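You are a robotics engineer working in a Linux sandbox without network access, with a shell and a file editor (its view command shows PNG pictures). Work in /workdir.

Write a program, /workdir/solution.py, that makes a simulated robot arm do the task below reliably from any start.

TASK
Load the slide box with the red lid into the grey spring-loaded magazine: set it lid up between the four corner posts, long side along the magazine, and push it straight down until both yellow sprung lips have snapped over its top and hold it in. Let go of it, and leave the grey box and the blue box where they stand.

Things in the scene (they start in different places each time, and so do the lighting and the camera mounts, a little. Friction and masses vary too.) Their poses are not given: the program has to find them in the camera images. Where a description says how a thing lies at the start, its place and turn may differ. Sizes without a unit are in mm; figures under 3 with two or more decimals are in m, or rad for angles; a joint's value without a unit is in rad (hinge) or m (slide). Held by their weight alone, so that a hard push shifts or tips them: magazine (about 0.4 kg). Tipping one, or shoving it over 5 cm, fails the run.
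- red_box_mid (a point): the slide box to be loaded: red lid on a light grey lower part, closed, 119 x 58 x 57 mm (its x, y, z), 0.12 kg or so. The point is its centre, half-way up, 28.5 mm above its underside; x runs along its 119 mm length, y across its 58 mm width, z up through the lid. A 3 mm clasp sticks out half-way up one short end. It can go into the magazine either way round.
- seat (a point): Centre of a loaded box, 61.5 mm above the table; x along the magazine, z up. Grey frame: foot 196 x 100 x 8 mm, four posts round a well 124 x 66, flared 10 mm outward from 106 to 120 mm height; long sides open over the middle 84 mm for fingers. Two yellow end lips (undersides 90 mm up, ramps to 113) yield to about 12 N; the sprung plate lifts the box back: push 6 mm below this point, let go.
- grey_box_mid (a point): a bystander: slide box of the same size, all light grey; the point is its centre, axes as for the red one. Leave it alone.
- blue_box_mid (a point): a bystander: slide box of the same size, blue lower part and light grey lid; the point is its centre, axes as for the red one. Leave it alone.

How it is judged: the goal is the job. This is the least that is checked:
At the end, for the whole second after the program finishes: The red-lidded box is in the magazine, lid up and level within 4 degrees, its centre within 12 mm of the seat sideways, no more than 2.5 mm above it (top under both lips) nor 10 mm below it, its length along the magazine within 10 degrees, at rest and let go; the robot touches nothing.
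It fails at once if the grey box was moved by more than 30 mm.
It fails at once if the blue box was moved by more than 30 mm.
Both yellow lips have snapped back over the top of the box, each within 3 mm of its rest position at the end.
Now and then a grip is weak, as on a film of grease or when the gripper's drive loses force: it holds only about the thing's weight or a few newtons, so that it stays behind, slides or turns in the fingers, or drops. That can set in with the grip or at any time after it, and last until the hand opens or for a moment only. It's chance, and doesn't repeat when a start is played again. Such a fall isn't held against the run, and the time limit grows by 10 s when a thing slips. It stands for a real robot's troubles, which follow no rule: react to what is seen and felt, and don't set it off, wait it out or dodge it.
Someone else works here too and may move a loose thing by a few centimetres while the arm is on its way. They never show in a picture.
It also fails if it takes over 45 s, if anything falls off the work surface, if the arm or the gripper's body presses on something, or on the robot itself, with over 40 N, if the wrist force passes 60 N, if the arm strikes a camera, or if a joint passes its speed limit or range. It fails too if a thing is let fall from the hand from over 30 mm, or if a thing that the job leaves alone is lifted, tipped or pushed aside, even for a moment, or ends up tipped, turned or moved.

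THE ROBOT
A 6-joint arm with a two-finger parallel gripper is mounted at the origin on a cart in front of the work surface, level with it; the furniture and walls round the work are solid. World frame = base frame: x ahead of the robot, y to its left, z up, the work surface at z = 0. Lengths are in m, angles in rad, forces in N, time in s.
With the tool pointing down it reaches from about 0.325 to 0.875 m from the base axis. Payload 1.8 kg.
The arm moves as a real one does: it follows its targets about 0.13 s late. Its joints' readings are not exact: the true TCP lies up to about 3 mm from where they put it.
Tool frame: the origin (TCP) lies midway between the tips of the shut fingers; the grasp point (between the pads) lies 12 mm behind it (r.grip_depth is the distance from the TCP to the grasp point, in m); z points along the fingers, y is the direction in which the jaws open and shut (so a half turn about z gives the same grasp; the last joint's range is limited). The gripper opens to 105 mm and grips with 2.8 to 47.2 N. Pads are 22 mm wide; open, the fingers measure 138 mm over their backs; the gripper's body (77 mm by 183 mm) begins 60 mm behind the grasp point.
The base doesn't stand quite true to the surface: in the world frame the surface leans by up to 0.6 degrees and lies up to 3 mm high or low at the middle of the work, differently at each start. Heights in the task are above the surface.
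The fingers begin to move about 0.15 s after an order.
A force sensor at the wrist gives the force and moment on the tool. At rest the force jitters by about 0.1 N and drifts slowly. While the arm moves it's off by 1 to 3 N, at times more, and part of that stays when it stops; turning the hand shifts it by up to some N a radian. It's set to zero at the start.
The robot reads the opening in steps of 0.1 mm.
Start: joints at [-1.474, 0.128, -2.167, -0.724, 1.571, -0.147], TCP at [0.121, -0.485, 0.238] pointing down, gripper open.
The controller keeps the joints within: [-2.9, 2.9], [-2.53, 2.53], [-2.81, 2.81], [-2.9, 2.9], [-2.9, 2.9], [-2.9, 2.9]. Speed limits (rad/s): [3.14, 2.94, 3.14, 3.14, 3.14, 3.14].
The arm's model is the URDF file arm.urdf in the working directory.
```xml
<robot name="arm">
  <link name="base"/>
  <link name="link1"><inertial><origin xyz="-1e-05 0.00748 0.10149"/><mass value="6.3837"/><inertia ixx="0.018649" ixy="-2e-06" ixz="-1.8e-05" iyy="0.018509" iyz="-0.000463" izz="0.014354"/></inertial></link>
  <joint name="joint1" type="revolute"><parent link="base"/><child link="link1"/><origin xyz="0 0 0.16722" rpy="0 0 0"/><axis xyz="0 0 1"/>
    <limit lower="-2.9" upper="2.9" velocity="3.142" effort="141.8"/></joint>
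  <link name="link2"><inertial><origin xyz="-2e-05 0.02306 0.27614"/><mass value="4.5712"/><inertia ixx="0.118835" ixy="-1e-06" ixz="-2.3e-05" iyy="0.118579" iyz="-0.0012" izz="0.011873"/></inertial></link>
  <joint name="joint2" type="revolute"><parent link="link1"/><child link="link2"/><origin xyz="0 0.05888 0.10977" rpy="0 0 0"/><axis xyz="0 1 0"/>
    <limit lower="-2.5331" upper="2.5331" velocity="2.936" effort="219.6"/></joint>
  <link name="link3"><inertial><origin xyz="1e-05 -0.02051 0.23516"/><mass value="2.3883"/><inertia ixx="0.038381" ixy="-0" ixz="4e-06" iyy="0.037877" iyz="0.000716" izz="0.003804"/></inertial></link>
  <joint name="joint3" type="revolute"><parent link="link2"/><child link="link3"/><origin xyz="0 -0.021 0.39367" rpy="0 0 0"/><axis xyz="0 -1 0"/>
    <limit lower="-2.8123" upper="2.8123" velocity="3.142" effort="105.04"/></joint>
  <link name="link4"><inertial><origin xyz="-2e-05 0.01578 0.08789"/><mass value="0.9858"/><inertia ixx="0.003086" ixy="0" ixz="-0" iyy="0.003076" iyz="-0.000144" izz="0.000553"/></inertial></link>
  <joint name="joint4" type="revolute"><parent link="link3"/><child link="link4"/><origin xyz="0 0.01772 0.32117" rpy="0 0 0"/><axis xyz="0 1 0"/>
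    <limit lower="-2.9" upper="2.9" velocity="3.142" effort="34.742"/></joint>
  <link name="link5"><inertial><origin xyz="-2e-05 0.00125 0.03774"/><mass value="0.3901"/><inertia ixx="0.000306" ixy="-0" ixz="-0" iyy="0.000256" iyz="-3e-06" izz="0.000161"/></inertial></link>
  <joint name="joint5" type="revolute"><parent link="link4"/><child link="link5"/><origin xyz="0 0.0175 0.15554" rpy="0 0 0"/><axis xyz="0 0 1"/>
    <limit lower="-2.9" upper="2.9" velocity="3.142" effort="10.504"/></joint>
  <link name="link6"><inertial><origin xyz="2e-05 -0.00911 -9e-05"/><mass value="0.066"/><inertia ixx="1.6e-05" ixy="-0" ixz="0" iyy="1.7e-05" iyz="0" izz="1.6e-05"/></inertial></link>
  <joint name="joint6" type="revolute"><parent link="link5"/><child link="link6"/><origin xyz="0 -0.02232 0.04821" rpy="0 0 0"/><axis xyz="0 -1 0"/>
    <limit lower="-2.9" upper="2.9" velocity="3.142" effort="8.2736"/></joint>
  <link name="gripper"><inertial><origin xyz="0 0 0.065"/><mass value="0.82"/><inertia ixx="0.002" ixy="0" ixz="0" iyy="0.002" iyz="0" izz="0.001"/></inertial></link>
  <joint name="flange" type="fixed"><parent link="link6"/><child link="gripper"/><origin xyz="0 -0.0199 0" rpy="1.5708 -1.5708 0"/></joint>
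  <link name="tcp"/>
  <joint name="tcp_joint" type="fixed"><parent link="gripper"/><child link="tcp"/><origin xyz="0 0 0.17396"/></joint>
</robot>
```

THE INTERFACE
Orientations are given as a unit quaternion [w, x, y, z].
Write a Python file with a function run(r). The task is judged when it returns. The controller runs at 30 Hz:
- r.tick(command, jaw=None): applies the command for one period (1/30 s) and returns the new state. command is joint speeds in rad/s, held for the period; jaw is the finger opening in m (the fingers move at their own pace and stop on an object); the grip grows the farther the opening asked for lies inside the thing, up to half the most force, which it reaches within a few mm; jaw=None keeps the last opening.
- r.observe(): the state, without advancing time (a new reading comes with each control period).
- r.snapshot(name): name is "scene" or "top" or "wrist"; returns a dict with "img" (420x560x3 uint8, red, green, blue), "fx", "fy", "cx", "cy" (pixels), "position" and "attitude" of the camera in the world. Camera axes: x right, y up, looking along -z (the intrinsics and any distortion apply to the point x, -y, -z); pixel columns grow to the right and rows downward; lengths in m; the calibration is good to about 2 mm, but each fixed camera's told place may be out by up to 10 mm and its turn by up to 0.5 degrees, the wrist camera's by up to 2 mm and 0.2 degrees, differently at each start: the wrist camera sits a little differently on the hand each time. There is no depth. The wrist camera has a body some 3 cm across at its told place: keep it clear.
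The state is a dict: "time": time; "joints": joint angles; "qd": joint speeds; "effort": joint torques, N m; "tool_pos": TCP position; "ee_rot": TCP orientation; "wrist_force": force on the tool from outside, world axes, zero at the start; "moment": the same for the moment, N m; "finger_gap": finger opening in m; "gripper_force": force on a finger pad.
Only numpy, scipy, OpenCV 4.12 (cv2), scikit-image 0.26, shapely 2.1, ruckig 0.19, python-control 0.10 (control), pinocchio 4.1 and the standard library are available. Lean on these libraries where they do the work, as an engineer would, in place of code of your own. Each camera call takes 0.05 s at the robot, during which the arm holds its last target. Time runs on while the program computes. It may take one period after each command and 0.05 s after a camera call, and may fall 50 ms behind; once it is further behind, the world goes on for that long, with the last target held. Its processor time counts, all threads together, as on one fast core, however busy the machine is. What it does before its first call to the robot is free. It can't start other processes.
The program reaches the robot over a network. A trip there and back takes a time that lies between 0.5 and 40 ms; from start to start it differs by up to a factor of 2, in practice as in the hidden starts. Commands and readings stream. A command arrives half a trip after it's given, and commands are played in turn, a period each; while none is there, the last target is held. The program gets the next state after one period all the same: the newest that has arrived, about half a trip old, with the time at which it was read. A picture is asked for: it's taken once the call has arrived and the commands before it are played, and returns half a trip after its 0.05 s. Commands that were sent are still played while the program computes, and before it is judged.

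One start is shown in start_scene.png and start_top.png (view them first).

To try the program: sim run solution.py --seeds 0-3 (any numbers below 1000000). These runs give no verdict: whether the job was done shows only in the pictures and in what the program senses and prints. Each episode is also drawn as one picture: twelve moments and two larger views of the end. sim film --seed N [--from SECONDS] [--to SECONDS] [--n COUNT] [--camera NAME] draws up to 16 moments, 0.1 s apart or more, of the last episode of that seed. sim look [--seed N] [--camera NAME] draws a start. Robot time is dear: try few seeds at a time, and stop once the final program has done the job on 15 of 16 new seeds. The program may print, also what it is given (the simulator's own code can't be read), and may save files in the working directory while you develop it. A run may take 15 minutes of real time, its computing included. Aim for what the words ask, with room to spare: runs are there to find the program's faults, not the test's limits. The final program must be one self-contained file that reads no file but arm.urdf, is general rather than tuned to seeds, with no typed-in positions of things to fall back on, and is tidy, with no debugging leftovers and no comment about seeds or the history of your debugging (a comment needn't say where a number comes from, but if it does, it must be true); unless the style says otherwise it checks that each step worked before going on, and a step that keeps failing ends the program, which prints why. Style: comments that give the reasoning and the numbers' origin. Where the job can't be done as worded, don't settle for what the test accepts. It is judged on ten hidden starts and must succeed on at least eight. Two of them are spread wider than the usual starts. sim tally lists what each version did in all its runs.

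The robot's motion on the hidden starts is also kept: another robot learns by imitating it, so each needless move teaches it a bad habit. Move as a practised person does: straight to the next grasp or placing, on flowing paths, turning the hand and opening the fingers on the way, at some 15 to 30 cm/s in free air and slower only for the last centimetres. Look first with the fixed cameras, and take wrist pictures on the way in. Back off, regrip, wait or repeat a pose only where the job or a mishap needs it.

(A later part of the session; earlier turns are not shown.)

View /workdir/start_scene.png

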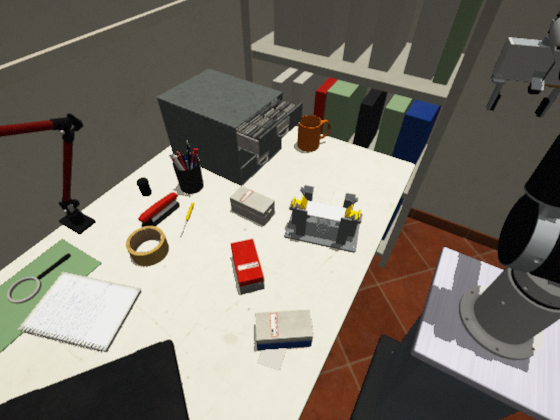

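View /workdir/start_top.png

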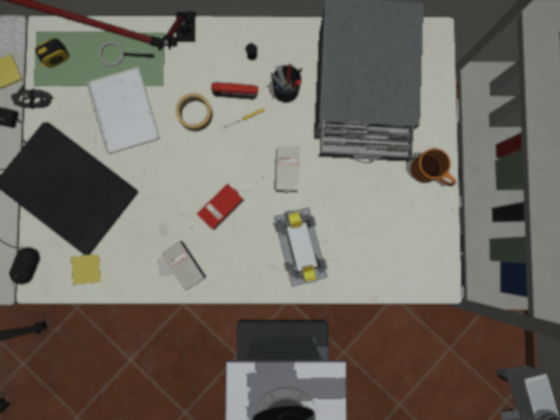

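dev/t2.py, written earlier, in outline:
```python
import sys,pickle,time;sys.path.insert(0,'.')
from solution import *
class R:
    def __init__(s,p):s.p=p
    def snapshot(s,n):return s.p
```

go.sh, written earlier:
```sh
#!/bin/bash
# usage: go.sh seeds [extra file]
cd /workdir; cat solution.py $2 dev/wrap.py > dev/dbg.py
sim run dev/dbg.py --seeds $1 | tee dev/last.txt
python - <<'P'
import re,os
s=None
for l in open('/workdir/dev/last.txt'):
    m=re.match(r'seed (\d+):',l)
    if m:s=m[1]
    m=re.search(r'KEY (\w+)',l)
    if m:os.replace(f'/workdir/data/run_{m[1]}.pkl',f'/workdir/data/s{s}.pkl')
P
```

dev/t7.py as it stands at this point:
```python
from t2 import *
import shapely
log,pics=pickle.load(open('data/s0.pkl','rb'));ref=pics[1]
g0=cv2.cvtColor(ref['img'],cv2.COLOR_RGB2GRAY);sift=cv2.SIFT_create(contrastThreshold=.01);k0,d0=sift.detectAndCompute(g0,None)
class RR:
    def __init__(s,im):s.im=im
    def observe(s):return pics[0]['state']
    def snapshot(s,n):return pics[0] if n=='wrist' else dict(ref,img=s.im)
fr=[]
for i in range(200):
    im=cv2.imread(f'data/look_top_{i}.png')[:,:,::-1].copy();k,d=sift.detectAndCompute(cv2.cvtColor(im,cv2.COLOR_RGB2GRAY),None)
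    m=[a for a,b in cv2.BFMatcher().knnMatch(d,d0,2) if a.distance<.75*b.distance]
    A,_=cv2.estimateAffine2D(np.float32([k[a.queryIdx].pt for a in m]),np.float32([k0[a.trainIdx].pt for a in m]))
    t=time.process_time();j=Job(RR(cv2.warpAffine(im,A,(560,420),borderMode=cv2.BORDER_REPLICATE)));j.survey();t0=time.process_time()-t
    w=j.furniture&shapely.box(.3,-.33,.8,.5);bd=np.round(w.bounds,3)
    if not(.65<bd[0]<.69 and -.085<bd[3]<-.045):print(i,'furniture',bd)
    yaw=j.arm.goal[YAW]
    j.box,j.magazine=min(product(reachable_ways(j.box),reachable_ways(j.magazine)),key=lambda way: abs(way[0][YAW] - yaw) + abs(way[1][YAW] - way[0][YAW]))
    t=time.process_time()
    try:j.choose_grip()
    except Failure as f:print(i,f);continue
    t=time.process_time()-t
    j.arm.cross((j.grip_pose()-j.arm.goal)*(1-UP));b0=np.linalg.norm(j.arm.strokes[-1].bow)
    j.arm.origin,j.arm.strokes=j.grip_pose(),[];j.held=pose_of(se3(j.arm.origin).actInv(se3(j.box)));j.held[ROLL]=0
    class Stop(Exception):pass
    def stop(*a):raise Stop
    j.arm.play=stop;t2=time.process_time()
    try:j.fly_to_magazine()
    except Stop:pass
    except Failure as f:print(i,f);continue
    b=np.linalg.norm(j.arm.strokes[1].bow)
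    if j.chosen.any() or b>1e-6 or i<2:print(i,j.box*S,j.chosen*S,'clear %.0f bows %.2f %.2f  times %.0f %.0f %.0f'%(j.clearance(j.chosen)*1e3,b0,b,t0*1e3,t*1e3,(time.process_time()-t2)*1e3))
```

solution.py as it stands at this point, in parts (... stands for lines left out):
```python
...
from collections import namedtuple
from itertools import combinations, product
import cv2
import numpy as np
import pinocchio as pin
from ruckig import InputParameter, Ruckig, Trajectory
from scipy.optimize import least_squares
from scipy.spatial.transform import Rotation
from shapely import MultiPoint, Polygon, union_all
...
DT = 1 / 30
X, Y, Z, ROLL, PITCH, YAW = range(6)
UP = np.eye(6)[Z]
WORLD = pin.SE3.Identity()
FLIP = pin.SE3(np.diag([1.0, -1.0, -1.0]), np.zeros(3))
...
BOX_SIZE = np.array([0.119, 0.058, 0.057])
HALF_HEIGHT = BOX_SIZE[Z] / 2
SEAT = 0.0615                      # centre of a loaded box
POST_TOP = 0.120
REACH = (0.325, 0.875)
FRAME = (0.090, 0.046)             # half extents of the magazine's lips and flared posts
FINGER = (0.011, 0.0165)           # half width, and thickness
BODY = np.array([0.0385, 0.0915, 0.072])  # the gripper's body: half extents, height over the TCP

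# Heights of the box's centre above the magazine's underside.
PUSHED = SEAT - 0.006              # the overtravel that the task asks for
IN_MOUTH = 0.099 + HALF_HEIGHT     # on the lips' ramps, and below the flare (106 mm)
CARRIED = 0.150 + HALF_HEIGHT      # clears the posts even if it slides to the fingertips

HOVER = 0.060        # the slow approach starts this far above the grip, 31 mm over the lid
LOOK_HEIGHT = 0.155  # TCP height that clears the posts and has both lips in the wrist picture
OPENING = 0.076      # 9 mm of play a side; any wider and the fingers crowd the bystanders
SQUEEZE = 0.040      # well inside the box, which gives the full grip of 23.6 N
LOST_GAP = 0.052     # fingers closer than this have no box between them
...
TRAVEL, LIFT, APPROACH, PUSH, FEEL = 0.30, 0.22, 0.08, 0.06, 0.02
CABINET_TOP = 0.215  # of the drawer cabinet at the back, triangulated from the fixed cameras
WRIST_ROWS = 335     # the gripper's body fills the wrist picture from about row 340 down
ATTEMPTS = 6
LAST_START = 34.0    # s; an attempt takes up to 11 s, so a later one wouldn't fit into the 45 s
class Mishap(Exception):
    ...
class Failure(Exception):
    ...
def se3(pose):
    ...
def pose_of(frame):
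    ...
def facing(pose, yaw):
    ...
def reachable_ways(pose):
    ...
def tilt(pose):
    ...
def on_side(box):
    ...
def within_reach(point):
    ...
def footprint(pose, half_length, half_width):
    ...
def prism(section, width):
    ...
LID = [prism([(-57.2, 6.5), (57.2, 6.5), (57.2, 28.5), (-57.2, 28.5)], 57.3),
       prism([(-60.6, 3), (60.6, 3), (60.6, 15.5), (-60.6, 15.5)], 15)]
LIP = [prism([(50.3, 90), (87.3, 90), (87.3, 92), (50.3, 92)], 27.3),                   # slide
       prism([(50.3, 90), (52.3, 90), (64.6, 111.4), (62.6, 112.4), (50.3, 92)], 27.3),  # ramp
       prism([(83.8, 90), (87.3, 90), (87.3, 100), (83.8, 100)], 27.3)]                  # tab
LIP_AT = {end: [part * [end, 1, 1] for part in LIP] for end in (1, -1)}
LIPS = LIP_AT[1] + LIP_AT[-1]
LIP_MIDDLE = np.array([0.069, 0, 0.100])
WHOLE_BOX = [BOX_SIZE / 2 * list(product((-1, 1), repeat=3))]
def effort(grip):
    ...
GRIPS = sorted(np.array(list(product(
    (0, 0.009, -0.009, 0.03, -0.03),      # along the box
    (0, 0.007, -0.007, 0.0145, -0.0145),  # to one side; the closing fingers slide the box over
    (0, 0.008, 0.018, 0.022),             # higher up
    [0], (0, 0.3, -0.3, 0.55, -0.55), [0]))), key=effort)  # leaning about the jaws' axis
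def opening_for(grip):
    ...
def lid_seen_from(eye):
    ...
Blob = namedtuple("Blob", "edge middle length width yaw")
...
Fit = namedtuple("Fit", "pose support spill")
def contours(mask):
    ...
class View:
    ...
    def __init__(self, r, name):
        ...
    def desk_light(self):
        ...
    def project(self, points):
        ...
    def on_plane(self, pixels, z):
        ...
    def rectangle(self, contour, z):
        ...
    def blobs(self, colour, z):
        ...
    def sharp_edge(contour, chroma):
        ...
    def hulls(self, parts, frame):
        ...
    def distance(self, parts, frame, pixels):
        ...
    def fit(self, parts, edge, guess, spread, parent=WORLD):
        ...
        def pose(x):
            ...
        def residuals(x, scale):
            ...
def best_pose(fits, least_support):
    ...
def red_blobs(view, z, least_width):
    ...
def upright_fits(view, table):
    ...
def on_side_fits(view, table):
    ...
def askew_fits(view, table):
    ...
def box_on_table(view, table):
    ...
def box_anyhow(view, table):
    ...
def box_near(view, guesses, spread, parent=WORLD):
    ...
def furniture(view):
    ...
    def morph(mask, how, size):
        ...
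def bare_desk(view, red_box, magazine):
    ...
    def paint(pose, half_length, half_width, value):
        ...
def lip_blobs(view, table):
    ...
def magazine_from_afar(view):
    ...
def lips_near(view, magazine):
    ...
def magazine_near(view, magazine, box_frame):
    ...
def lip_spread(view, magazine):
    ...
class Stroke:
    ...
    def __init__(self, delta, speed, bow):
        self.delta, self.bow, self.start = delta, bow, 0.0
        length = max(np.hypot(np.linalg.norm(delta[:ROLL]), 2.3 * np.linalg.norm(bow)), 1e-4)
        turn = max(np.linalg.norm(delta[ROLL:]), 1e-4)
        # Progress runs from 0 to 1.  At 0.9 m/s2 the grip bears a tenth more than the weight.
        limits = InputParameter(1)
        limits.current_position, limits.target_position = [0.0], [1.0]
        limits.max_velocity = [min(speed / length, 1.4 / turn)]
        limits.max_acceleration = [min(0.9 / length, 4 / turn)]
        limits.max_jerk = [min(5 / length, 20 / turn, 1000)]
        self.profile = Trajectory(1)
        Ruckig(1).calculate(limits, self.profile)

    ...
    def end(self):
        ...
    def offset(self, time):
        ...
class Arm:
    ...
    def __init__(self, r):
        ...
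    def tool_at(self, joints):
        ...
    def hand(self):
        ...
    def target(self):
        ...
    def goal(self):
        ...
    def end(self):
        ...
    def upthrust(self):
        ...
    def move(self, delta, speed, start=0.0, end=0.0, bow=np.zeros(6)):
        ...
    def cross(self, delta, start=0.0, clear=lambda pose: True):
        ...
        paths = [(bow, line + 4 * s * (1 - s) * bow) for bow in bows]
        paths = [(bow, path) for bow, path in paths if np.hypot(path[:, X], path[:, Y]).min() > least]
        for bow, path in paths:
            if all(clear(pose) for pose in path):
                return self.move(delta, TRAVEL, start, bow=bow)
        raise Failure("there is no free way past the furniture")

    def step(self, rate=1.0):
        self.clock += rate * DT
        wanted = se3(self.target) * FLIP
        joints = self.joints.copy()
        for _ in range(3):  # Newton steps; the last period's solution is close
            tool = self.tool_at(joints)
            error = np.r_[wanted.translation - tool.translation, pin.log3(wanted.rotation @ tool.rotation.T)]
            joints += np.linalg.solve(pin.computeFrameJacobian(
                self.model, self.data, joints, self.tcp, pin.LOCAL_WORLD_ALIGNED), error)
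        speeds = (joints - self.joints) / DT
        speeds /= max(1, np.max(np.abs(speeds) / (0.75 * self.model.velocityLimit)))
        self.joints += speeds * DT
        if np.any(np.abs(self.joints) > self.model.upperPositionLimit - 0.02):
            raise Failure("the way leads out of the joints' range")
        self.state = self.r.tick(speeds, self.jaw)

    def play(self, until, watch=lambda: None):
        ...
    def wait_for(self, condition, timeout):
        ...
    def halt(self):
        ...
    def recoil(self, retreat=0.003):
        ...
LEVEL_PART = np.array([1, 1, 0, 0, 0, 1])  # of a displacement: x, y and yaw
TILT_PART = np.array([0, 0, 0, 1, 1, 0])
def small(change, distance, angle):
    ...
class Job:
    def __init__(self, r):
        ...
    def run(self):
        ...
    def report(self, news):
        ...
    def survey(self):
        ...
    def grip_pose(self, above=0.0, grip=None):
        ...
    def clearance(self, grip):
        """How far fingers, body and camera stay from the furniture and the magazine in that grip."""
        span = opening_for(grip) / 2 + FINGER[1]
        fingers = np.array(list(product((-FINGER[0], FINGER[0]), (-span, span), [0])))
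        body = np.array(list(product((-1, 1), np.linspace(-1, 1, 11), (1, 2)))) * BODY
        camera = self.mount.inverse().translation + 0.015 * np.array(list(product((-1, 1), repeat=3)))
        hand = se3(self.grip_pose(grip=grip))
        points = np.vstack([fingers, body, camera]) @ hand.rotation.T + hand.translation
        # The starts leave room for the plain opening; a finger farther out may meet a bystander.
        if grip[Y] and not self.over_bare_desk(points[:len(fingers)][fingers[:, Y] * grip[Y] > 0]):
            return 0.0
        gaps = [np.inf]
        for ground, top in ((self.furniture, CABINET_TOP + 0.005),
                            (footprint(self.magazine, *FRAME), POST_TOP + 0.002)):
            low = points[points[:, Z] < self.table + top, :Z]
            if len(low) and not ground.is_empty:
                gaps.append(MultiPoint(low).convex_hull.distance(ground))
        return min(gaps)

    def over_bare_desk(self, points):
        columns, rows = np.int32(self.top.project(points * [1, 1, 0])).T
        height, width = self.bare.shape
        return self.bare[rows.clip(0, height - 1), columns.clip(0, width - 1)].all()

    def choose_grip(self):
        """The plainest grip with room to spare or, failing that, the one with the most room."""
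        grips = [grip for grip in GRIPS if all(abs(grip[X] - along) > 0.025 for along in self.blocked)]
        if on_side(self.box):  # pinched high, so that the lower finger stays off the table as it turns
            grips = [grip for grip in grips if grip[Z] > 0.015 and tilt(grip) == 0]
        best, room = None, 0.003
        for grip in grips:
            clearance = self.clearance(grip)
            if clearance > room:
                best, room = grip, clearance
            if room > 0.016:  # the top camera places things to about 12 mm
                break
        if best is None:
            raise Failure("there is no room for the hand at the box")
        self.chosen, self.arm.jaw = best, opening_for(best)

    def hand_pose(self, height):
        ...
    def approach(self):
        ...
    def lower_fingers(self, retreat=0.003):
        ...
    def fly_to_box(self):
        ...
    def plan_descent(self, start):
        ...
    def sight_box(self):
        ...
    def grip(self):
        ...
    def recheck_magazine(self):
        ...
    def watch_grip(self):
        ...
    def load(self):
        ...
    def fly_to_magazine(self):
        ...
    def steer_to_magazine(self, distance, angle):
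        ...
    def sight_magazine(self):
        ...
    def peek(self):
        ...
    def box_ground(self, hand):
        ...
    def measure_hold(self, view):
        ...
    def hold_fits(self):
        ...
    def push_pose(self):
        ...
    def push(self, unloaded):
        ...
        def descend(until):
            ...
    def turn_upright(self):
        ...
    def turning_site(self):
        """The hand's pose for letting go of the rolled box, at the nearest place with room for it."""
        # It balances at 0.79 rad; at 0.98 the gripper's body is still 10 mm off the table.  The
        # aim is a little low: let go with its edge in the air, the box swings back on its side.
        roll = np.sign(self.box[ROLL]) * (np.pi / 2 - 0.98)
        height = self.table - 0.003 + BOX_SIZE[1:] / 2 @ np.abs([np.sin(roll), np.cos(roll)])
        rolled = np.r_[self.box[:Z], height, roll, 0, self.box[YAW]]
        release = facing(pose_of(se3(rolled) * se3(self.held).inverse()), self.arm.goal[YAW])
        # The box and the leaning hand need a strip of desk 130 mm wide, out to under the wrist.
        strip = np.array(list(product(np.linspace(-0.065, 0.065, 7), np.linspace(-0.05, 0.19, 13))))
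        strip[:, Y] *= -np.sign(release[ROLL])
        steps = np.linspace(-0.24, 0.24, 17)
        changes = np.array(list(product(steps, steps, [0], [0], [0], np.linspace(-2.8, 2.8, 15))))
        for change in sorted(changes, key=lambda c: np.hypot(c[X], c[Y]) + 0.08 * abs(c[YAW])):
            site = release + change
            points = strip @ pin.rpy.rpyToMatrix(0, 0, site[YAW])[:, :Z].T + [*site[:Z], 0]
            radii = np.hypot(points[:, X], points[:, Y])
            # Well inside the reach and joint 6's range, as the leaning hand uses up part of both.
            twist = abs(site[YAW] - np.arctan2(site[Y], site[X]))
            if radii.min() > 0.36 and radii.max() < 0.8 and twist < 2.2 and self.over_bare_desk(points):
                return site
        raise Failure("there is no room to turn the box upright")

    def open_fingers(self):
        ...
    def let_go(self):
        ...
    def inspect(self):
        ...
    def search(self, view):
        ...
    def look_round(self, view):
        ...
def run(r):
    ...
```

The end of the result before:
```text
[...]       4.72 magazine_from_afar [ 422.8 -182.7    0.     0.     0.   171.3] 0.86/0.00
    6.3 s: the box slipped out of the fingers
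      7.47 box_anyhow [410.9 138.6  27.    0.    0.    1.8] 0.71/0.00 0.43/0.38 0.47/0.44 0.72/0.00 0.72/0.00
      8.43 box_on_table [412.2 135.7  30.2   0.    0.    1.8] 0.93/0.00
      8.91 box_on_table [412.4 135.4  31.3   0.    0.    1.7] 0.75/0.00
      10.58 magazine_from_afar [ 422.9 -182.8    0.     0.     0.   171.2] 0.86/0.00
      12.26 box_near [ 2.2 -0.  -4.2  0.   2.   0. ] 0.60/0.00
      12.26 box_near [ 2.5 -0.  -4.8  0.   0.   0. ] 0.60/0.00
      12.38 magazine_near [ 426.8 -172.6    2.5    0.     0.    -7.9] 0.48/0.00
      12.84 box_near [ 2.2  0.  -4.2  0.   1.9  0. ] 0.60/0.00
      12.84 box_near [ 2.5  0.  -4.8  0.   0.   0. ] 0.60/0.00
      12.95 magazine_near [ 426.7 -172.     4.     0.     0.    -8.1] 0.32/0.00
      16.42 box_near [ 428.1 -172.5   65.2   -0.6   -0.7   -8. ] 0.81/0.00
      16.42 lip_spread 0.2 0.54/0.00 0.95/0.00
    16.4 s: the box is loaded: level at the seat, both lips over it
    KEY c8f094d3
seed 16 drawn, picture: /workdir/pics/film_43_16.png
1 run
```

```bash
cd /workdir && sed -i 's/_n\b/_count/g' dev/fa.py dev/fc.py && dev/go.sh 201 dev/fa.py; dev/go.sh 203 dev/fc.py; (cat dev/med_drop.py; echo DELAY=0.95)>dev/x.py; dev/go.sh 12 dev/x.py
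```

```text
seed 201: ran (12.27 s)
  peaks (forces smoothed over 0.04 s; joint_speed as a share of its limit): {'wrist_N': 8.57, 'joint_speed': 0.32}
  printed:
      0.00 box_on_table None 
      0.00 magazine_from_afar None 
      0.00 box_on_table [422.8 252.   28.5   0.    0.  158.4] 0.72/0.00
      0.00 magazine_from_afar [ 469.4 -146.6    0.     0.     0.  -175.8] 0.60/0.00
      3.35 box_on_table [417.3 254.   23.9   0.    0.  159.2] 0.97/0.00
      3.82 box_on_table [418.  253.9  24.6   0.    0.  159.2] 0.81/0.00
      4.78 magazine_from_afar [ 470.5 -139.5    0.     0.     0.  -174.9] 0.83/0.00
      6.71 box_near [ 1.  -0.   1.5  0.   0.4 -0. ] 0.63/0.00
      6.71 box_near [ 1.  -0.   1.3  0.   0.  -0. ] 0.63/0.00
      6.81 magazine_near [ 469.5 -144.7   -5.4    0.     0.     5.5] 0.73/0.00
      7.28 box_near [ 0.9  0.   1.4  0.   0.8 -0. ] 0.62/0.00
      7.28 box_near [ 1.   0.   1.1  0.   0.  -0. ] 0.63/0.00
      7.37 magazine_near [ 469.5 -145.1   -2.9    0.     0.     5.9] 0.30/0.00
      10.90 box_near [ 470.5 -145.2   55.8   -0.2   -0.8    5.9] 0.81/0.00
      10.90 lip_spread -1.1 0.56/0.00 0.94/0.00
    10.9 s: the box is loaded: level at the seat, both lips over it
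    KEY 01a393ea
seed 201 drawn, picture: /workdir/pics/film_44_201.png
1 run
seed 203: ran (13.81 s)
  peaks (forces smoothed over 0.04 s; joint_speed as a share of its limit): {'wrist_N': 9.07, 'joint_speed': 0.55}; upsets: ['red_box was moved 23 mm at 3.1 s']
  printed:
      0.00 box_on_table [531.  171.4  28.5   0.    0.   91.4] 0.89/0.00
      0.00 magazine_from_afar [ 477.  -164.4    0.     0.     0.   164.8] 0.84/0.00
      3.12 box_on_table [519.3 179.1  25.1   0.    0.   91.7] 0.96/0.00
      3.62 box_on_table [519.5 178.4  26.2   0.    0.   91.7] 0.81/0.00
      4.58 magazine_from_afar [ 476.9 -164.3    0.     0.     0.   164.7] 0.76/0.00
      6.28 box_near [ 0.5 -0.5  2.   0.2  0.1  0. ] 0.62/0.00
      6.28 box_near [ 0.5 -0.5  1.9  0.2  0.   0. ] 0.62/0.00
      6.38 magazine_near None 
      6.85 box_near [ 0.5 -0.5  1.9  0.2  0.5  0. ] 0.61/0.00
      6.85 box_near [ 0.5 -0.5  1.7  0.2  0.   0. ] 0.62/0.00
      6.95 magazine_near None 
      7.95 box_near [ 0.4 -0.4  2.2  0.2  0.8  0. ] 0.61/0.00
      7.95 box_near [ 0.5 -0.4  1.9  0.2  0.   0. ] 0.62/0.00
      8.04 magazine_near [ 476.7 -176.     1.8    0.     0.   -14.9] 0.51/0.00
      8.84 box_near [ 0.5 -0.4  1.9  0.2  0.3  0. ] 0.62/0.00
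      8.84 box_near [ 0.5 -0.4  1.8  0.2  0.   0. ] 0.62/0.00
      8.94 magazine_near [ 476.9 -175.2    2.1    0.     0.   -15. ] 0.32/0.00
      12.44 box_near [ 478.  -175.4   61.3   -0.5   -1.   -15. ] 0.80/0.00
      12.44 lip_spread -1.2 0.51/0.00 0.94/0.00
    12.4 s: the box is loaded: level at the seat, both lips over it
    KEY 7925cb0c
seed 203 drawn, picture: /workdir/pics/film_45_203.png
1 run
seed 12: stopped at 14.63 s: the arm or the gripper's body pressed on something with over 40 N (arm forearm on table_right_c0) (14.63 s)
  peaks (forces smoothed over 0.04 s; joint_speed as a share of its limit): {'wrist_N': 6.42, 'joint_speed': 0.75}
  printed:
      0.00 box_on_table [558.4 329.3  28.5   0.    0.  118.7] 0.80/0.00
      0.00 magazine_from_afar [559.6 -48.6   0.    0.    0.  161.3] 0.80/0.00
      3.66 box_on_table [553.4 322.5  27.    0.    0.  119.1] 0.97/0.00
      4.12 box_on_table [553.9 322.1  27.5   0.    0.  119.1] 0.98/0.00
      5.09 magazine_from_afar [559.5 -48.5   0.    0.    0.  161.3] 0.80/0.00
    6.9 s: the box slipped out of the fingers
      7.99 box_anyhow None 
      7.99 box_anyhow [712.3 225.6  28.   90.    0.   76. ] 0.83/0.00 0.43/0.00
      grip [ 0.  0. 18.  0.  0.  0.] 206
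      9.48 box_near [ 708.2  220.5   28.   -90.     0.  -103.8] 0.96/0.01
      9.95 box_near [ 708.9  220.7   28.   -90.     0.  -103.7] 0.91/0.04
      11.62 magazine_from_afar [559.6 -48.7   0.    0.    0.  161.3] 0.80/0.00
    11.8 s: the box lies on its side; turning it upright
    KEY 8817fd60
seed 12 drawn, picture: /workdir/pics/film_46_12.png
1 run
```

```bash
cd /workdir && python - <<'P'
import pickle,numpy as np
np.set_printoptions(suppress=True,precision=3,linewidth=200)
log,pics=pickle.load(open('data/s12.pkl','rb'))
for c,j,s in log[310::5]+[log[-1]]: print(round(s['time'],2),np.array(s['joints']),np.array(s['tool_pos']),np.round(c,1))
P
```

View /workdir/pics/film_46_12.png

```text
10.95 [ 0.202  0.937 -1.458 -0.827  1.571  2.013] [0.71  0.22  0.059] [-0.  0.  0. -0.  0.  0.]
11.12 [ 0.202  0.944 -1.458 -0.833  1.571  2.013] [0.71  0.22  0.055] [ 0.  0.  0. -0.  0.  0.]
11.28 [ 0.202  0.95  -1.458 -0.839  1.571  2.013] [0.71  0.22  0.051] [ 0.  0.  0. -0.  0.  0.]
11.45 [ 0.203  0.956 -1.458 -0.845  1.571  2.013] [0.709 0.221 0.049] [ 0.  0.  0. -0.  0.  0.]
11.62 [ 0.204  0.96  -1.458 -0.847  1.571  2.013] [0.709 0.221 0.046] [0. 0. 0. 0. 0. 0.]
11.85 [ 0.204  0.96  -1.458 -0.848  1.571  2.013] [0.709 0.221 0.046] [-0. -0. -0.  0.  0.  0.]
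12.02 [ 0.204  0.96  -1.458 -0.848  1.571  2.013] [0.709 0.221 0.046] [-0.  -0.2 -0.   0.2  0.   0. ]
12.18 [ 0.204  0.942 -1.458 -0.823  1.571  2.013] [0.708 0.221 0.054] [-0.  -0.4  0.   0.4  0.   0. ]
12.35 [ 0.204  0.878 -1.458 -0.761  1.571  2.013] [0.708 0.221 0.089] [ 0.  -0.4  0.1  0.5  0.   0. ]
12.52 [ 0.204  0.814 -1.448 -0.686  1.571  2.013] [0.706 0.221 0.125] [ 0.  -0.3  0.1  0.4 -0.  -0. ]
12.68 [ 0.204  0.762 -1.427 -0.617  1.571  2.011] [0.707 0.221 0.159] [ 0.1 -0.1 -0.1  0.  -0.  -0.2]
12.85 [ 0.209  0.732 -1.424 -0.592  1.571  1.984] [0.705 0.224 0.178] [ 0.2 -0.3 -0.7 -0.6 -0.1 -0.7]
13.02 [ 0.239  0.695 -1.511 -0.658  1.567  1.89 ] [0.682 0.24  0.177] [ 0.4 -0.3 -1.4 -1.9 -0.1 -1. ]
13.18 [ 0.293  0.643 -1.708 -0.917  1.554  1.744] [0.646 0.267 0.18 ] [ 0.2  0.1 -1.1 -2.4  0.2 -0.8]
13.35 [ 0.34   0.636 -1.913 -1.293  1.567  1.602] [0.611 0.293 0.185] [ 0.1  0.5 -0.8 -2.4  0.5 -0.8]
13.52 [ 0.367  0.701 -2.058 -1.685  1.633  1.474] [0.581 0.316 0.187] [ 0.   0.9 -0.4 -2.4  0.9 -0.7]
13.68 [ 0.379  0.833 -2.145 -2.077  1.765  1.353] [0.548 0.341 0.185] [-0.   1.2 -0.1 -2.4  1.4 -0.7]
13.85 [ 0.379  1.011 -2.171 -2.449  1.962  1.249] [0.505 0.369 0.183] [-0.   0.2  0.1 -0.2  0.1 -0. ]
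14.02 [ 0.379  1.097 -2.171 -2.569  2.04   1.218] [0.484 0.377 0.17 ] [ 0.   0.4  0.2 -0.2  0.   0. ]
14.18 [ 0.379  1.142 -2.143 -2.613  2.049  1.214] [0.483 0.378 0.163] [ 0.   0.6  0.4 -0.3  0.   0. ]
14.35 [ 0.379  1.243 -2.088 -2.656  2.05   1.214] [0.484 0.379 0.128] [ 0.   0.6  0.4 -0.2  0.   0. ]
14.52 [ 0.379  1.343 -2.025 -2.687  2.05   1.214] [0.483 0.378 0.091] [ 0.   0.2  0.2 -0.   0.   0. ]
14.62 [ 0.379  1.383 -1.997 -2.696  2.05   1.214] [0.483 0.378 0.075] [-0.   0.1  0.1 -0.   0.   0. ]
```

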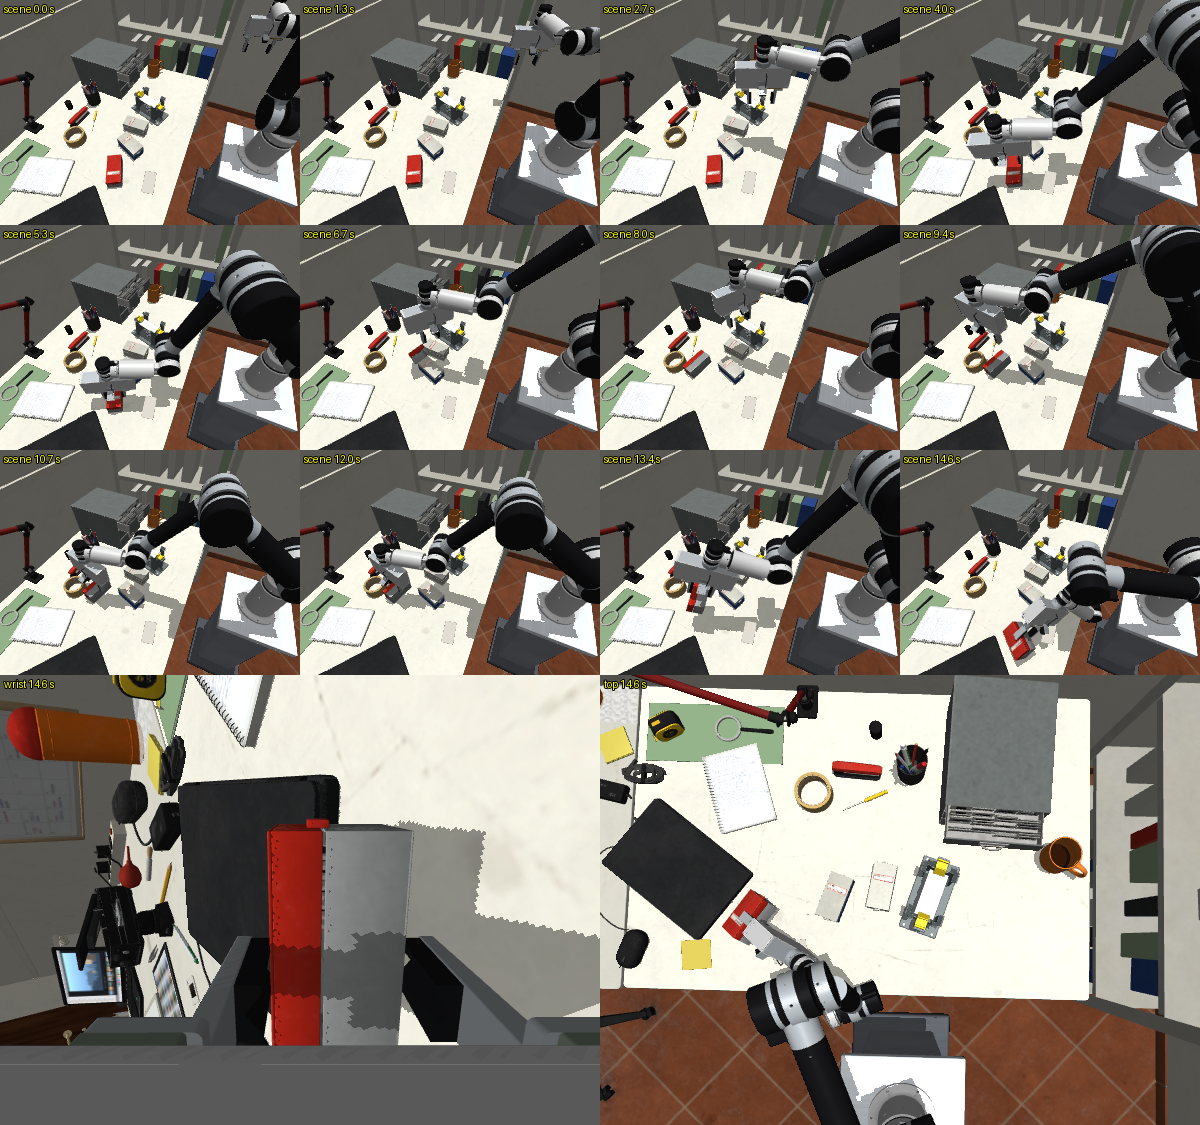

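```bash
cd /workdir && cat > dev/t10.py <<'P'
from t2 import *
np.set_printoptions(precision=3)
log,pics=pickle.load(open('data/s12.pkl','rb'))
class RR:
    def observe(s):return pics[0]['state']
a=Arm(RR())
for l in (log[0],log[-4],log[-1]):
    a.tool_at(np.array(l[2]['joints']));print([a.data.oMi[i].translation for i in(3,4,5,6)])
P
PYTHONPATH=dev:$PYTHONPATH python dev/t10.py
```

```text
[array([ 0.043, -0.047,  0.667]), array([ 0.084, -0.284,  0.454]), array([ 0.116, -0.437,  0.454]), array([ 0.121, -0.485,  0.431])]
[array([0.342, 0.177, 0.366]), array([0.269, 0.167, 0.053]), array([0.353, 0.219, 0.174]), array([0.392, 0.246, 0.199])]
[array([0.345, 0.178, 0.35 ]), array([0.268, 0.167, 0.038]), array([0.353, 0.219, 0.159]), array([0.392, 0.246, 0.184])]
```

```bash
cd /workdir && python - <<'P'
s=open('solution.py').read()
def rep(a,b):
    global s
    assert s.count(a)==1,a
    s=s.replace(a,b)
rep('''    def step(self, rate=1.0):
        self.clock += rate * DT
        wanted = se3(self.target) * FLIP
        joints = self.joints.copy()
        for _ in range(3):  # Newton steps; the last period's solution is close
            tool = self.tool_at(joints)
            error = np.r_[wanted.translation - tool.translation, pin.log3(wanted.rotation @ tool.rotation.T)]
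            joints += np.linalg.solve(pin.computeFrameJacobian(
                self.model, self.data, joints, self.tcp, pin.LOCAL_WORLD_ALIGNED), error)
        speeds''','''    def solve(self, pose, joints, steps):
        """Newton steps, of at most 0.4 rad, from `joints` to the angles that put the hand at `pose`."""
        wanted = se3(pose) * FLIP
        for _ in range(steps):
            tool = self.tool_at(joints)
            error = np.r_[wanted.translation - tool.translation, pin.log3(wanted.rotation @ tool.rotation.T)]
            change = np.linalg.solve(pin.computeFrameJacobian(
                self.model, self.data, joints, self.tcp, pin.LOCAL_WORLD_ALIGNED), error)
            joints = joints + change / max(1, np.abs(change).max() / 0.4)
        return joints

    def wrist_link(self, pose):
        """Points from joint 4 to joint 6 with the hand at `pose`; None if the arm can't get there."""
        bearing = np.arctan2(pose[Y], pose[X])
        pointing_down = np.array([bearing, 0.7, -1.9, -1.03, np.pi / 2, bearing - pose[YAW]])  # at mid reach
        joints = self.solve(pose, pointing_down, 10)
        missed = np.linalg.norm(self.tool_at(joints).translation - pose[:ROLL]) > 0.001
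        if missed or np.any(np.abs(joints) > self.model.upperPositionLimit - 0.05):
            return None
        return np.linspace(self.data.oMi[4].translation, self.data.oMi[6].translation, 5)

    def step(self, rate=1.0):
        self.clock += rate * DT
        joints = self.solve(self.target, self.joints, 3)  # the last period's solution is close
        speeds''')
rep('''BODY = np.array([0.0385, 0.0915, 0.072])  # the gripper's body: half extents, height over the TCP
''','''BODY = np.array([0.0385, 0.0915, 0.072])  # the gripper's body: half extents, height over the TCP

WRIST_RADIUS = 0.05  # of the thickest part, joint 4's housing, which measures about 45 mm
''')
rep('''        gaps = [np.inf]
        for ground, top in''','''        gaps = [np.inf]
        for ground, top in''')
rep('''    def over_bare_desk(self, points):''','''    def wrist_fits(self, pose):
        """Whether the arm can lean the hand as in `pose` with its wrist above the boxes and posts.

        The wrist's link is square to the fingers: it swings down as the hand leans towards the base.
        """
        link = self.arm.wrist_link(pose)
        if link is None:
            return False
        underside = link[:, Z] - WRIST_RADIUS - self.table
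        near_posts = np.hypot(*(link - self.magazine[:ROLL])[:, :Z].T) < np.hypot(*FRAME) + 2 * WRIST_RADIUS
        return np.all(underside > np.where(near_posts, POST_TOP, BOX_SIZE[Z]) + 0.01)

    def over_bare_desk(self, points):''')
rep('''            if clearance > room:
                best''','''            if clearance > room and (tilt(grip) == 0 or self.wrist_fits(self.grip_pose(grip=grip))):
                best''')
rep('''            # Well inside the reach and joint 6's range, as the leaning hand uses up part of both.
            twist = abs(site[YAW] - np.arctan2(site[Y], site[X]))
            if radii.min() > 0.36 and radii.max() < 0.8 and twist < 2.2 and self.over_bare_desk(points):
                return site
''','''            # Well inside the reach and joint 6's range, for the sake of the way there.
            twist = abs(site[YAW] - np.arctan2(site[Y], site[X]))
            if (radii.min() > 0.36 and radii.max() < 0.8 and twist < 2.2
                    and self.over_bare_desk(points) and self.wrist_fits(site)):
                return site
''')
open('solution.py','w').write(s)
P
python -m pyflakes solution.py; PYTHONPATH=dev:$PYTHONPATH python dev/t7.py | tail -30
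cat > dev/t11.py <<'P'
# offline: is a turning site found, and how fast, for a box dropped on its side mid-way?
exec(open('dev/t7.py').read().split('fr=[]')[0])
rng=np.random.default_rng(0);res=[]
for i in range(60):
    im=cv2.imread(f'data/look_top_{i}.png')[:,:,::-1].copy();k,d=sift.detectAndCompute(cv2.cvtColor(im,cv2.COLOR_RGB2GRAY),None)
    m=[a for a,b in cv2.BFMatcher().knnMatch(d,d0,2) if a.distance<.75*b.distance]
    A,_=cv2.estimateAffine2D(np.float32([k[a.queryIdx].pt for a in m]),np.float32([k0[a.trainIdx].pt for a in m]))
    j=Job(RR(cv2.warpAffine(im,A,(560,420),borderMode=cv2.BORDER_REPLICATE)));j.survey()
    j.box=j.box+[*rng.normal(0,.04,2),0,np.pi/2,0,rng.uniform(0,6.28)]
    j.box=reachable_ways(j.box)[0];j.chosen=np.array([0,0,.018,0,0,0])
    j.arm.origin=j.grip_pose();j.held=pose_of(se3(j.arm.origin).actInv(se3(j.box)))
    t=time.process_time()
    try:
        site=j.turning_site();t=time.process_time()-t
        # play the motion kinematically
        a=j.arm;q=a.solve(a.origin,np.array([np.arctan2(*a.origin[[1,0]]),.7,-1.9,-1.03,1.57,np.arctan2(*a.origin[[1,0]])-a.origin[5]]),15);a.joints=q
        vm=[0];zm=[1]
        def tick(v,jaw):
            vm.append(np.abs(v).max());a.tool_at(a.joints);zm.append(a.data.oMi[4].translation[2]);return dict(pics[0]['state'],joints=a.joints,finger_gap=.07)
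        j.r.tick=tick;j.report=lambda n:0;j.turn_upright()
        print(i,'d %.2f yaw %.1f t %.0f ms vmax %.1f zmin %.3f dur %.1f'%(np.hypot(*(site-j.grip_pose())[:2]) if 0 else np.hypot(*(site-a.origin)[:2]),site[5]-a.origin[5],t*1e3,max(vm),min(zm),a.clock))
    except Failure as f:print(i,f,round(time.process_time()-t,2))
P
PYTHONPATH=dev:$PYTHONPATH python dev/t11.py
```

```text
0 [ 545.9  331.    28.5    0.     0.  -107.4] [0. 0. 0. 0. 0. 0.] clear 289 bows 0.04 0.00  times 55 1 3
1 [445.9 351.3  28.5   0.    0.   -8.6] [0. 0. 0. 0. 0. 0.] clear 303 bows 0.09 0.00  times 53 1 5
3 [712.2  45.5  28.5   0.    0.  -92.3] [0. 0. 0. 0. 0. 0.] clear 33 bows 0.00 0.04  times 54 1 6
36 [646.6  -1.8  28.5   0.    0.   -3.4] [ -9.    0.    0.    0.  -17.2   0. ] clear 23 bows 0.00 0.04  times 48 16 5
44 [707.5   9.2  28.5   0.    0.   -2.6] [-30.   14.5   8.    0.  -17.2   0. ] clear 8 bows 0.00 0.01  times 45 183 4
50 [ 640.1  -31.8   28.5    0.     0.  -102.8] [ -9.    0.    0.    0.  -31.5   0. ] clear 24 bows 0.00 0.00  times 46 26 3
55 [586.8 -23.9  28.5   0.    0.   23.8] [0. 7. 0. 0. 0. 0.] clear 17 bows 0.00 0.00  times 48 2 3
60 [ 605.9  -12.7   28.5    0.     0.  -147.1] [ 9.  -7.   0.   0.  17.2  0. ] clear 16 bows 0.00 0.00  times 48 29 3
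70 [ 545.9   57.6   28.5    0.     0.  -126.4] [ -9.    0.    0.    0.  -17.2   0. ] clear 19 bows 0.00 0.00  times 53 14 3
77 [548.6  60.9  28.5   0.    0.   15.3] [ 0.   0.   0.   0.  31.5  0. ] clear 22 bows 0.00 0.00  times 53 16 3
111 furniture [ 0.7 -0.3  0.8 -0.1]
135 [ 540.6   43.    28.5    0.     0.  -144.4] [  0.  -14.5   0.    0.    0.    0. ] clear 22 bows 0.00 0.00  times 52 7 3
139 [652.3  60.   28.5   0.    0.  -34. ] [ 0.  14.5  0.   0.   0.   0. ] clear 20 bows 0.00 0.00  times 46 6 3
141 [689.3  32.8  28.5   0.    0.   39.1] [9. 7. 0. 0. 0. 0.] clear 19 bows 0.00 0.00  times 48 5 3
151 furniture [ 0.7 -0.3  0.8 -0.1]
152 there is no room for the hand at the box
0 d 0.01 yaw 2.4 t 27 ms vmax 2.4 zmin 0.263 dur 5.6
1 d 0.05 yaw 0.8 t 23 ms vmax 1.9 zmin 0.119 dur 4.5
2 there is no room to turn the box upright 0.11
3 d 0.06 yaw 1.2 t 86 ms vmax 2.0 zmin 0.131 dur 4.7
4 d 0.01 yaw 0.0 t 19 ms vmax 2.4 zmin 0.263 dur 4.5
5 d 0.01 yaw 0.4 t 19 ms vmax 1.4 zmin 0.263 dur 4.5
6 d 0.01 yaw 0.0 t 14 ms vmax 1.4 zmin 0.160 dur 4.5
7 d 0.01 yaw -0.0 t 17 ms vmax 2.4 zmin 0.263 dur 4.5
8 there is no room to turn the box upright 0.12
9 d 0.07 yaw 0.4 t 21 ms vmax 2.0 zmin 0.263 dur 4.5
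10 d 0.28 yaw 1.6 t 116 ms vmax 2.4 zmin 0.263 dur 5.0
11 d 0.03 yaw 0.0 t 9 ms vmax 1.9 zmin 0.263 dur 4.5
12 d 0.05 yaw 2.8 t 55 ms vmax 2.4 zmin 0.263 dur 5.8
13 d 0.16 yaw 0.4 t 51 ms vmax 1.4 zmin 0.177 dur 4.5
14 there is no room to turn the box upright 0.13
15 d 0.14 yaw 1.2 t 39 ms vmax 1.5 zmin 0.238 dur 4.7
16 d 0.10 yaw 1.6 t 38 ms vmax 2.3 zmin 0.130 dur 5.0
17 d 0.02 yaw 0.0 t 19 ms vmax 1.3 zmin 0.263 dur 4.5
18 d 0.06 yaw 0.4 t 21 ms vmax 1.5 zmin 0.263 dur 4.5
19 d 0.09 yaw 0.0 t 19 ms vmax 1.4 zmin 0.219 dur 4.5
20 d 0.16 yaw 0.4 t 41 ms vmax 1.5 zmin 0.129 dur 4.5
21 d 0.08 yaw -0.4 t 35 ms vmax 1.5 zmin 0.141 dur 4.5
22 d 0.11 yaw 0.8 t 36 ms vmax 1.6 zmin 0.197 dur 4.5
23 d 0.01 yaw 2.8 t 57 ms vmax 2.4 zmin 0.263 dur 5.8
24 d 0.08 yaw 0.0 t 19 ms vmax 2.2 zmin 0.263 dur 4.5
25 there is no room to turn the box upright 0.14
26 d 0.17 yaw 0.0 t 37 ms vmax 1.3 zmin 0.262 dur 4.5
27 d 0.11 yaw 0.0 t 21 ms vmax 1.4 zmin 0.150 dur 4.5
28 d 0.01 yaw 0.0 t 17 ms vmax 2.0 zmin 0.263 dur 4.5
29 d 0.06 yaw 2.8 t 85 ms vmax 2.4 zmin 0.263 dur 5.8
30 d 0.06 yaw 0.8 t 25 ms vmax 1.7 zmin 0.177 dur 4.5
31 d 0.08 yaw -0.4 t 24 ms vmax 1.4 zmin 0.199 dur 4.5
32 there is no room to turn the box upright 0.15
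33 d 0.02 yaw 0.0 t 18 ms vmax 1.5 zmin 0.263 dur 4.5
34 there is no room to turn the box upright 0.13
35 d 0.03 yaw 0.4 t 16 ms vmax 1.5 zmin 0.263 dur 4.5
36 d 0.07 yaw 2.8 t 107 ms vmax 2.4 zmin 0.263 dur 5.8
37 d 0.14 yaw 0.8 t 39 ms vmax 1.5 zmin 0.233 dur 4.5
38 d 0.04 yaw 0.0 t 15 ms vmax 1.4 zmin 0.242 dur 4.5
39 d 0.06 yaw 1.6 t 35 ms vmax 2.4 zmin 0.263 dur 5.0
40 d 0.14 yaw 0.4 t 25 ms vmax 1.4 zmin 0.214 dur 4.5
41 d 0.01 yaw 0.8 t 15 ms vmax 2.4 zmin 0.263 dur 4.5
42 d 0.01 yaw 0.0 t 16 ms vmax 1.3 zmin 0.263 dur 4.5
43 d 0.03 yaw 0.8 t 78 ms vmax 1.5 zmin 0.192 dur 4.5
44 d 0.08 yaw -0.0 t 15 ms vmax 2.3 zmin 0.263 dur 4.5
45 d 0.01 yaw 1.2 t 19 ms vmax 2.3 zmin 0.263 dur 4.7
46 d 0.22 yaw 0.4 t 55 ms vmax 2.0 zmin 0.263 dur 4.5
47 d 0.11 yaw 1.2 t 32 ms vmax 2.4 zmin 0.185 dur 4.7
48 d 0.03 yaw 0.0 t 17 ms vmax 1.4 zmin 0.150 dur 4.5
49 d 0.03 yaw 0.0 t 17 ms vmax 1.3 zmin 0.263 dur 4.5
50 d 0.22 yaw 0.4 t 70 ms vmax 1.7 zmin 0.148 dur 4.5
51 d 0.02 yaw -0.0 t 16 ms vmax 2.4 zmin 0.263 dur 4.5
52 d 0.04 yaw 0.0 t 18 ms vmax 1.3 zmin 0.258 dur 4.5
53 d 0.01 yaw 0.0 t 17 ms vmax 2.0 zmin 0.263 dur 4.5
54 d 0.10 yaw 2.0 t 53 ms vmax 2.2 zmin 0.205 dur 5.3
55 d 0.01 yaw 0.0 t 15 ms vmax 1.6 zmin 0.263 dur 4.5
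56 there is no room to turn the box upright 0.14
57 d 0.13 yaw 1.2 t 53 ms vmax 2.3 zmin 0.128 dur 4.7
58 there is no room to turn the box upright 0.14
59 d 0.06 yaw 0.8 t 21 ms vmax 1.4 zmin 0.172 dur 4.5
```

```bash
cd /workdir && python - <<'P'
s=open('solution.py').read()
a='''        turn = max(np.linalg.norm(delta[ROLL:]), 1e-4)
'''
b='''        # To lean the hand, the wrist's joints turn up to about twice as far as the hand does.
        turn = max(np.linalg.norm(delta[ROLL:] * [2, 2, 1]), 1e-4)
'''
assert a in s
open('solution.py','w').write(s.replace(a,b))
P
PYTHONPATH=dev:$PYTHONPATH python dev/t11.py | awk '{print $10}' | sort | uniq -c; dev/go.sh 12 dev/x.py; dev/go.sh 44
```

```text
     10 0.7
      3 0.8
      5 0.9
      5 1.0
      3 1.1
      5 1.2
      5 1.3
      1 1.4
      5 1.5
      1 1.7
      1 1.9
      3 2.1
      5 2.4
      8 upright
seed 12: ran (30.82 s, 0.07 s of it while the program computed)
  peaks (forces smoothed over 0.04 s; joint_speed as a share of its limit): {'wrist_N': 20.36, 'joint_speed': 0.74}
  printed:
      0.00 box_on_table [558.4 329.3  28.5   0.    0.  118.7] 0.80/0.00
      0.00 magazine_from_afar [559.6 -48.6   0.    0.    0.  161.3] 0.80/0.00
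      3.66 box_on_table [553.4 322.5  27.    0.    0.  119.1] 0.97/0.00
      4.12 box_on_table [553.9 322.1  27.5   0.    0.  119.1] 0.98/0.00
      5.09 magazine_from_afar [559.5 -48.5   0.    0.    0.  161.3] 0.80/0.00
    6.9 s: the box slipped out of the fingers
      7.99 box_anyhow None 
      7.99 box_anyhow [712.3 225.6  28.   90.    0.   76. ] 0.83/0.00 0.43/0.00
      grip [ 0.  0. 18.  0.  0.  0.] 206
      9.48 box_near [ 708.2  220.5   28.   -90.     0.  -103.8] 0.96/0.01
      9.95 box_near [ 708.9  220.7   28.   -90.     0.  -103.7] 0.91/0.02
      11.62 magazine_from_afar [559.6 -48.7   0.    0.    0.  161.3] 0.80/0.00
    11.8 s: the box lies on its side; turning it upright
      20.45 box_anyhow [460.1 399.5  26.5   0.    0.   55.5] 0.86/0.00
      21.42 box_on_table [460.7 399.2  27.    0.    0.   55.5] 0.82/0.00
      23.08 magazine_from_afar [559.6 -48.6   0.    0.    0.  161.3] 0.80/0.00
      25.22 box_near [ 1.  -0.2  2.3 -0.   0.3  0. ] 0.62/0.00
      25.22 box_near [ 1.  -0.2  2.2 -0.   0.   0. ] 0.62/0.00
      25.32 magazine_near [559.1 -55.    0.3   0.    0.  -18. ] 0.46/0.00
      25.78 box_near [ 0.9 -0.2  2.2 -0.   0.6  0. ] 0.62/0.00
      25.78 box_near [ 1.  -0.2  2.  -0.   0.   0. ] 0.63/0.00
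      25.88 magazine_near [558.8 -54.5   3.    0.    0.  -18.1] 0.32/0.00
      29.38 box_near [559.3 -54.3  63.3  -0.8  -1.  -18. ] 0.81/0.00
      29.38 lip_spread -0.3 0.51/0.00 0.95/0.00
    29.4 s: the box is loaded: level at the seat, both lips over it
    KEY 8817fd60
seed 12 drawn, picture: /workdir/pics/film_47_12.png
1 run
seed 44: ran (20.74 s, 0.28 s of it while the program computed)
  peaks (forces smoothed over 0.04 s; joint_speed as a share of its limit): {'wrist_N': 8.28, 'joint_speed': 0.34}
  printed:
      0.00 box_on_table [709.3  10.1  28.5   0.    0.  178.5] 0.89/0.00
      0.00 magazine_from_afar [ 435.1 -118.     0.     0.     0.  -153.1] 0.75/0.00
      grip [-30.   14.5   8.    0.  -17.2   0. ] 5
      3.22 box_on_table [699.4  11.4  23.6   0.    0.  178.7] 0.98/0.00
      3.68 box_on_table [698.7  10.2  25.    0.    0.  178.7] 0.99/0.00
      4.65 magazine_from_afar [ 434.9 -118.1    0.     0.     0.  -153. ] 0.68/0.00
      6.78 box_near [31.8  1.7 -2.2 -0.   0.3 -0.1] 0.37/0.00 0.37/0.00 0.37/0.00 0.37/0.00
      6.78 box_near [31.9  1.7 -2.2 -0.   0.  -0.1] 0.37/0.00
      6.88 magazine_near None 
      8.12 box_near [32.5  1.7 -0.6 -0.  -2.2 -0.1] 0.37/0.04 0.37/0.04 0.36/0.00 0.36/0.00
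      8.12 box_near None 0.29/0.00
      8.27 magazine_near None 
      9.27 box_near [35.2  1.1 -3.8 -0.   0.7 -0.1] 0.41/0.00 0.41/0.00 0.40/0.00 0.40/0.00
      9.27 box_near [35.5  1.2 -3.9 -0.   0.  -0.1] 0.40/0.00
      9.42 magazine_near [ 423.4 -112.1    0.1    0.     0.    29.4] 0.26/0.00
      10.25 box_near [35.3  1.  -4.1 -0.   0.7 -0.1] 0.41/0.00 0.41/0.00 0.41/0.00 0.41/0.00
      10.25 box_near [35.5  1.1 -4.  -0.   0.  -0.1] 0.41/0.00
      10.40 magazine_near None 
    11.5 s: the box sat badly in the hand, so it is set in to be gripped afresh
      12.47 box_near [ 423.6 -117.8  126.7   -0.8   13.8   28.9] 1.00/0.00
      15.77 box_near [-1.3  0.9  0.2  0.1  1.3 -0. ] 0.57/0.00
      15.77 box_near [-1.   0.9 -0.3  0.1  0.  -0. ] 0.57/0.00
      15.87 magazine_near [ 424.6 -113.9    1.6    0.     0.    28.3] 0.33/0.00
      19.37 box_near [ 425.8 -113.6   60.9   -0.6   -0.7   28.3] 0.80/0.00
      19.37 lip_spread -0.9 0.47/0.00 0.94/0.00
    19.4 s: the box is loaded: level at the seat, both lips over it
    KEY e3aae736
seed 44 drawn, picture: /workdir/pics/film_48_44.png
1 run
```

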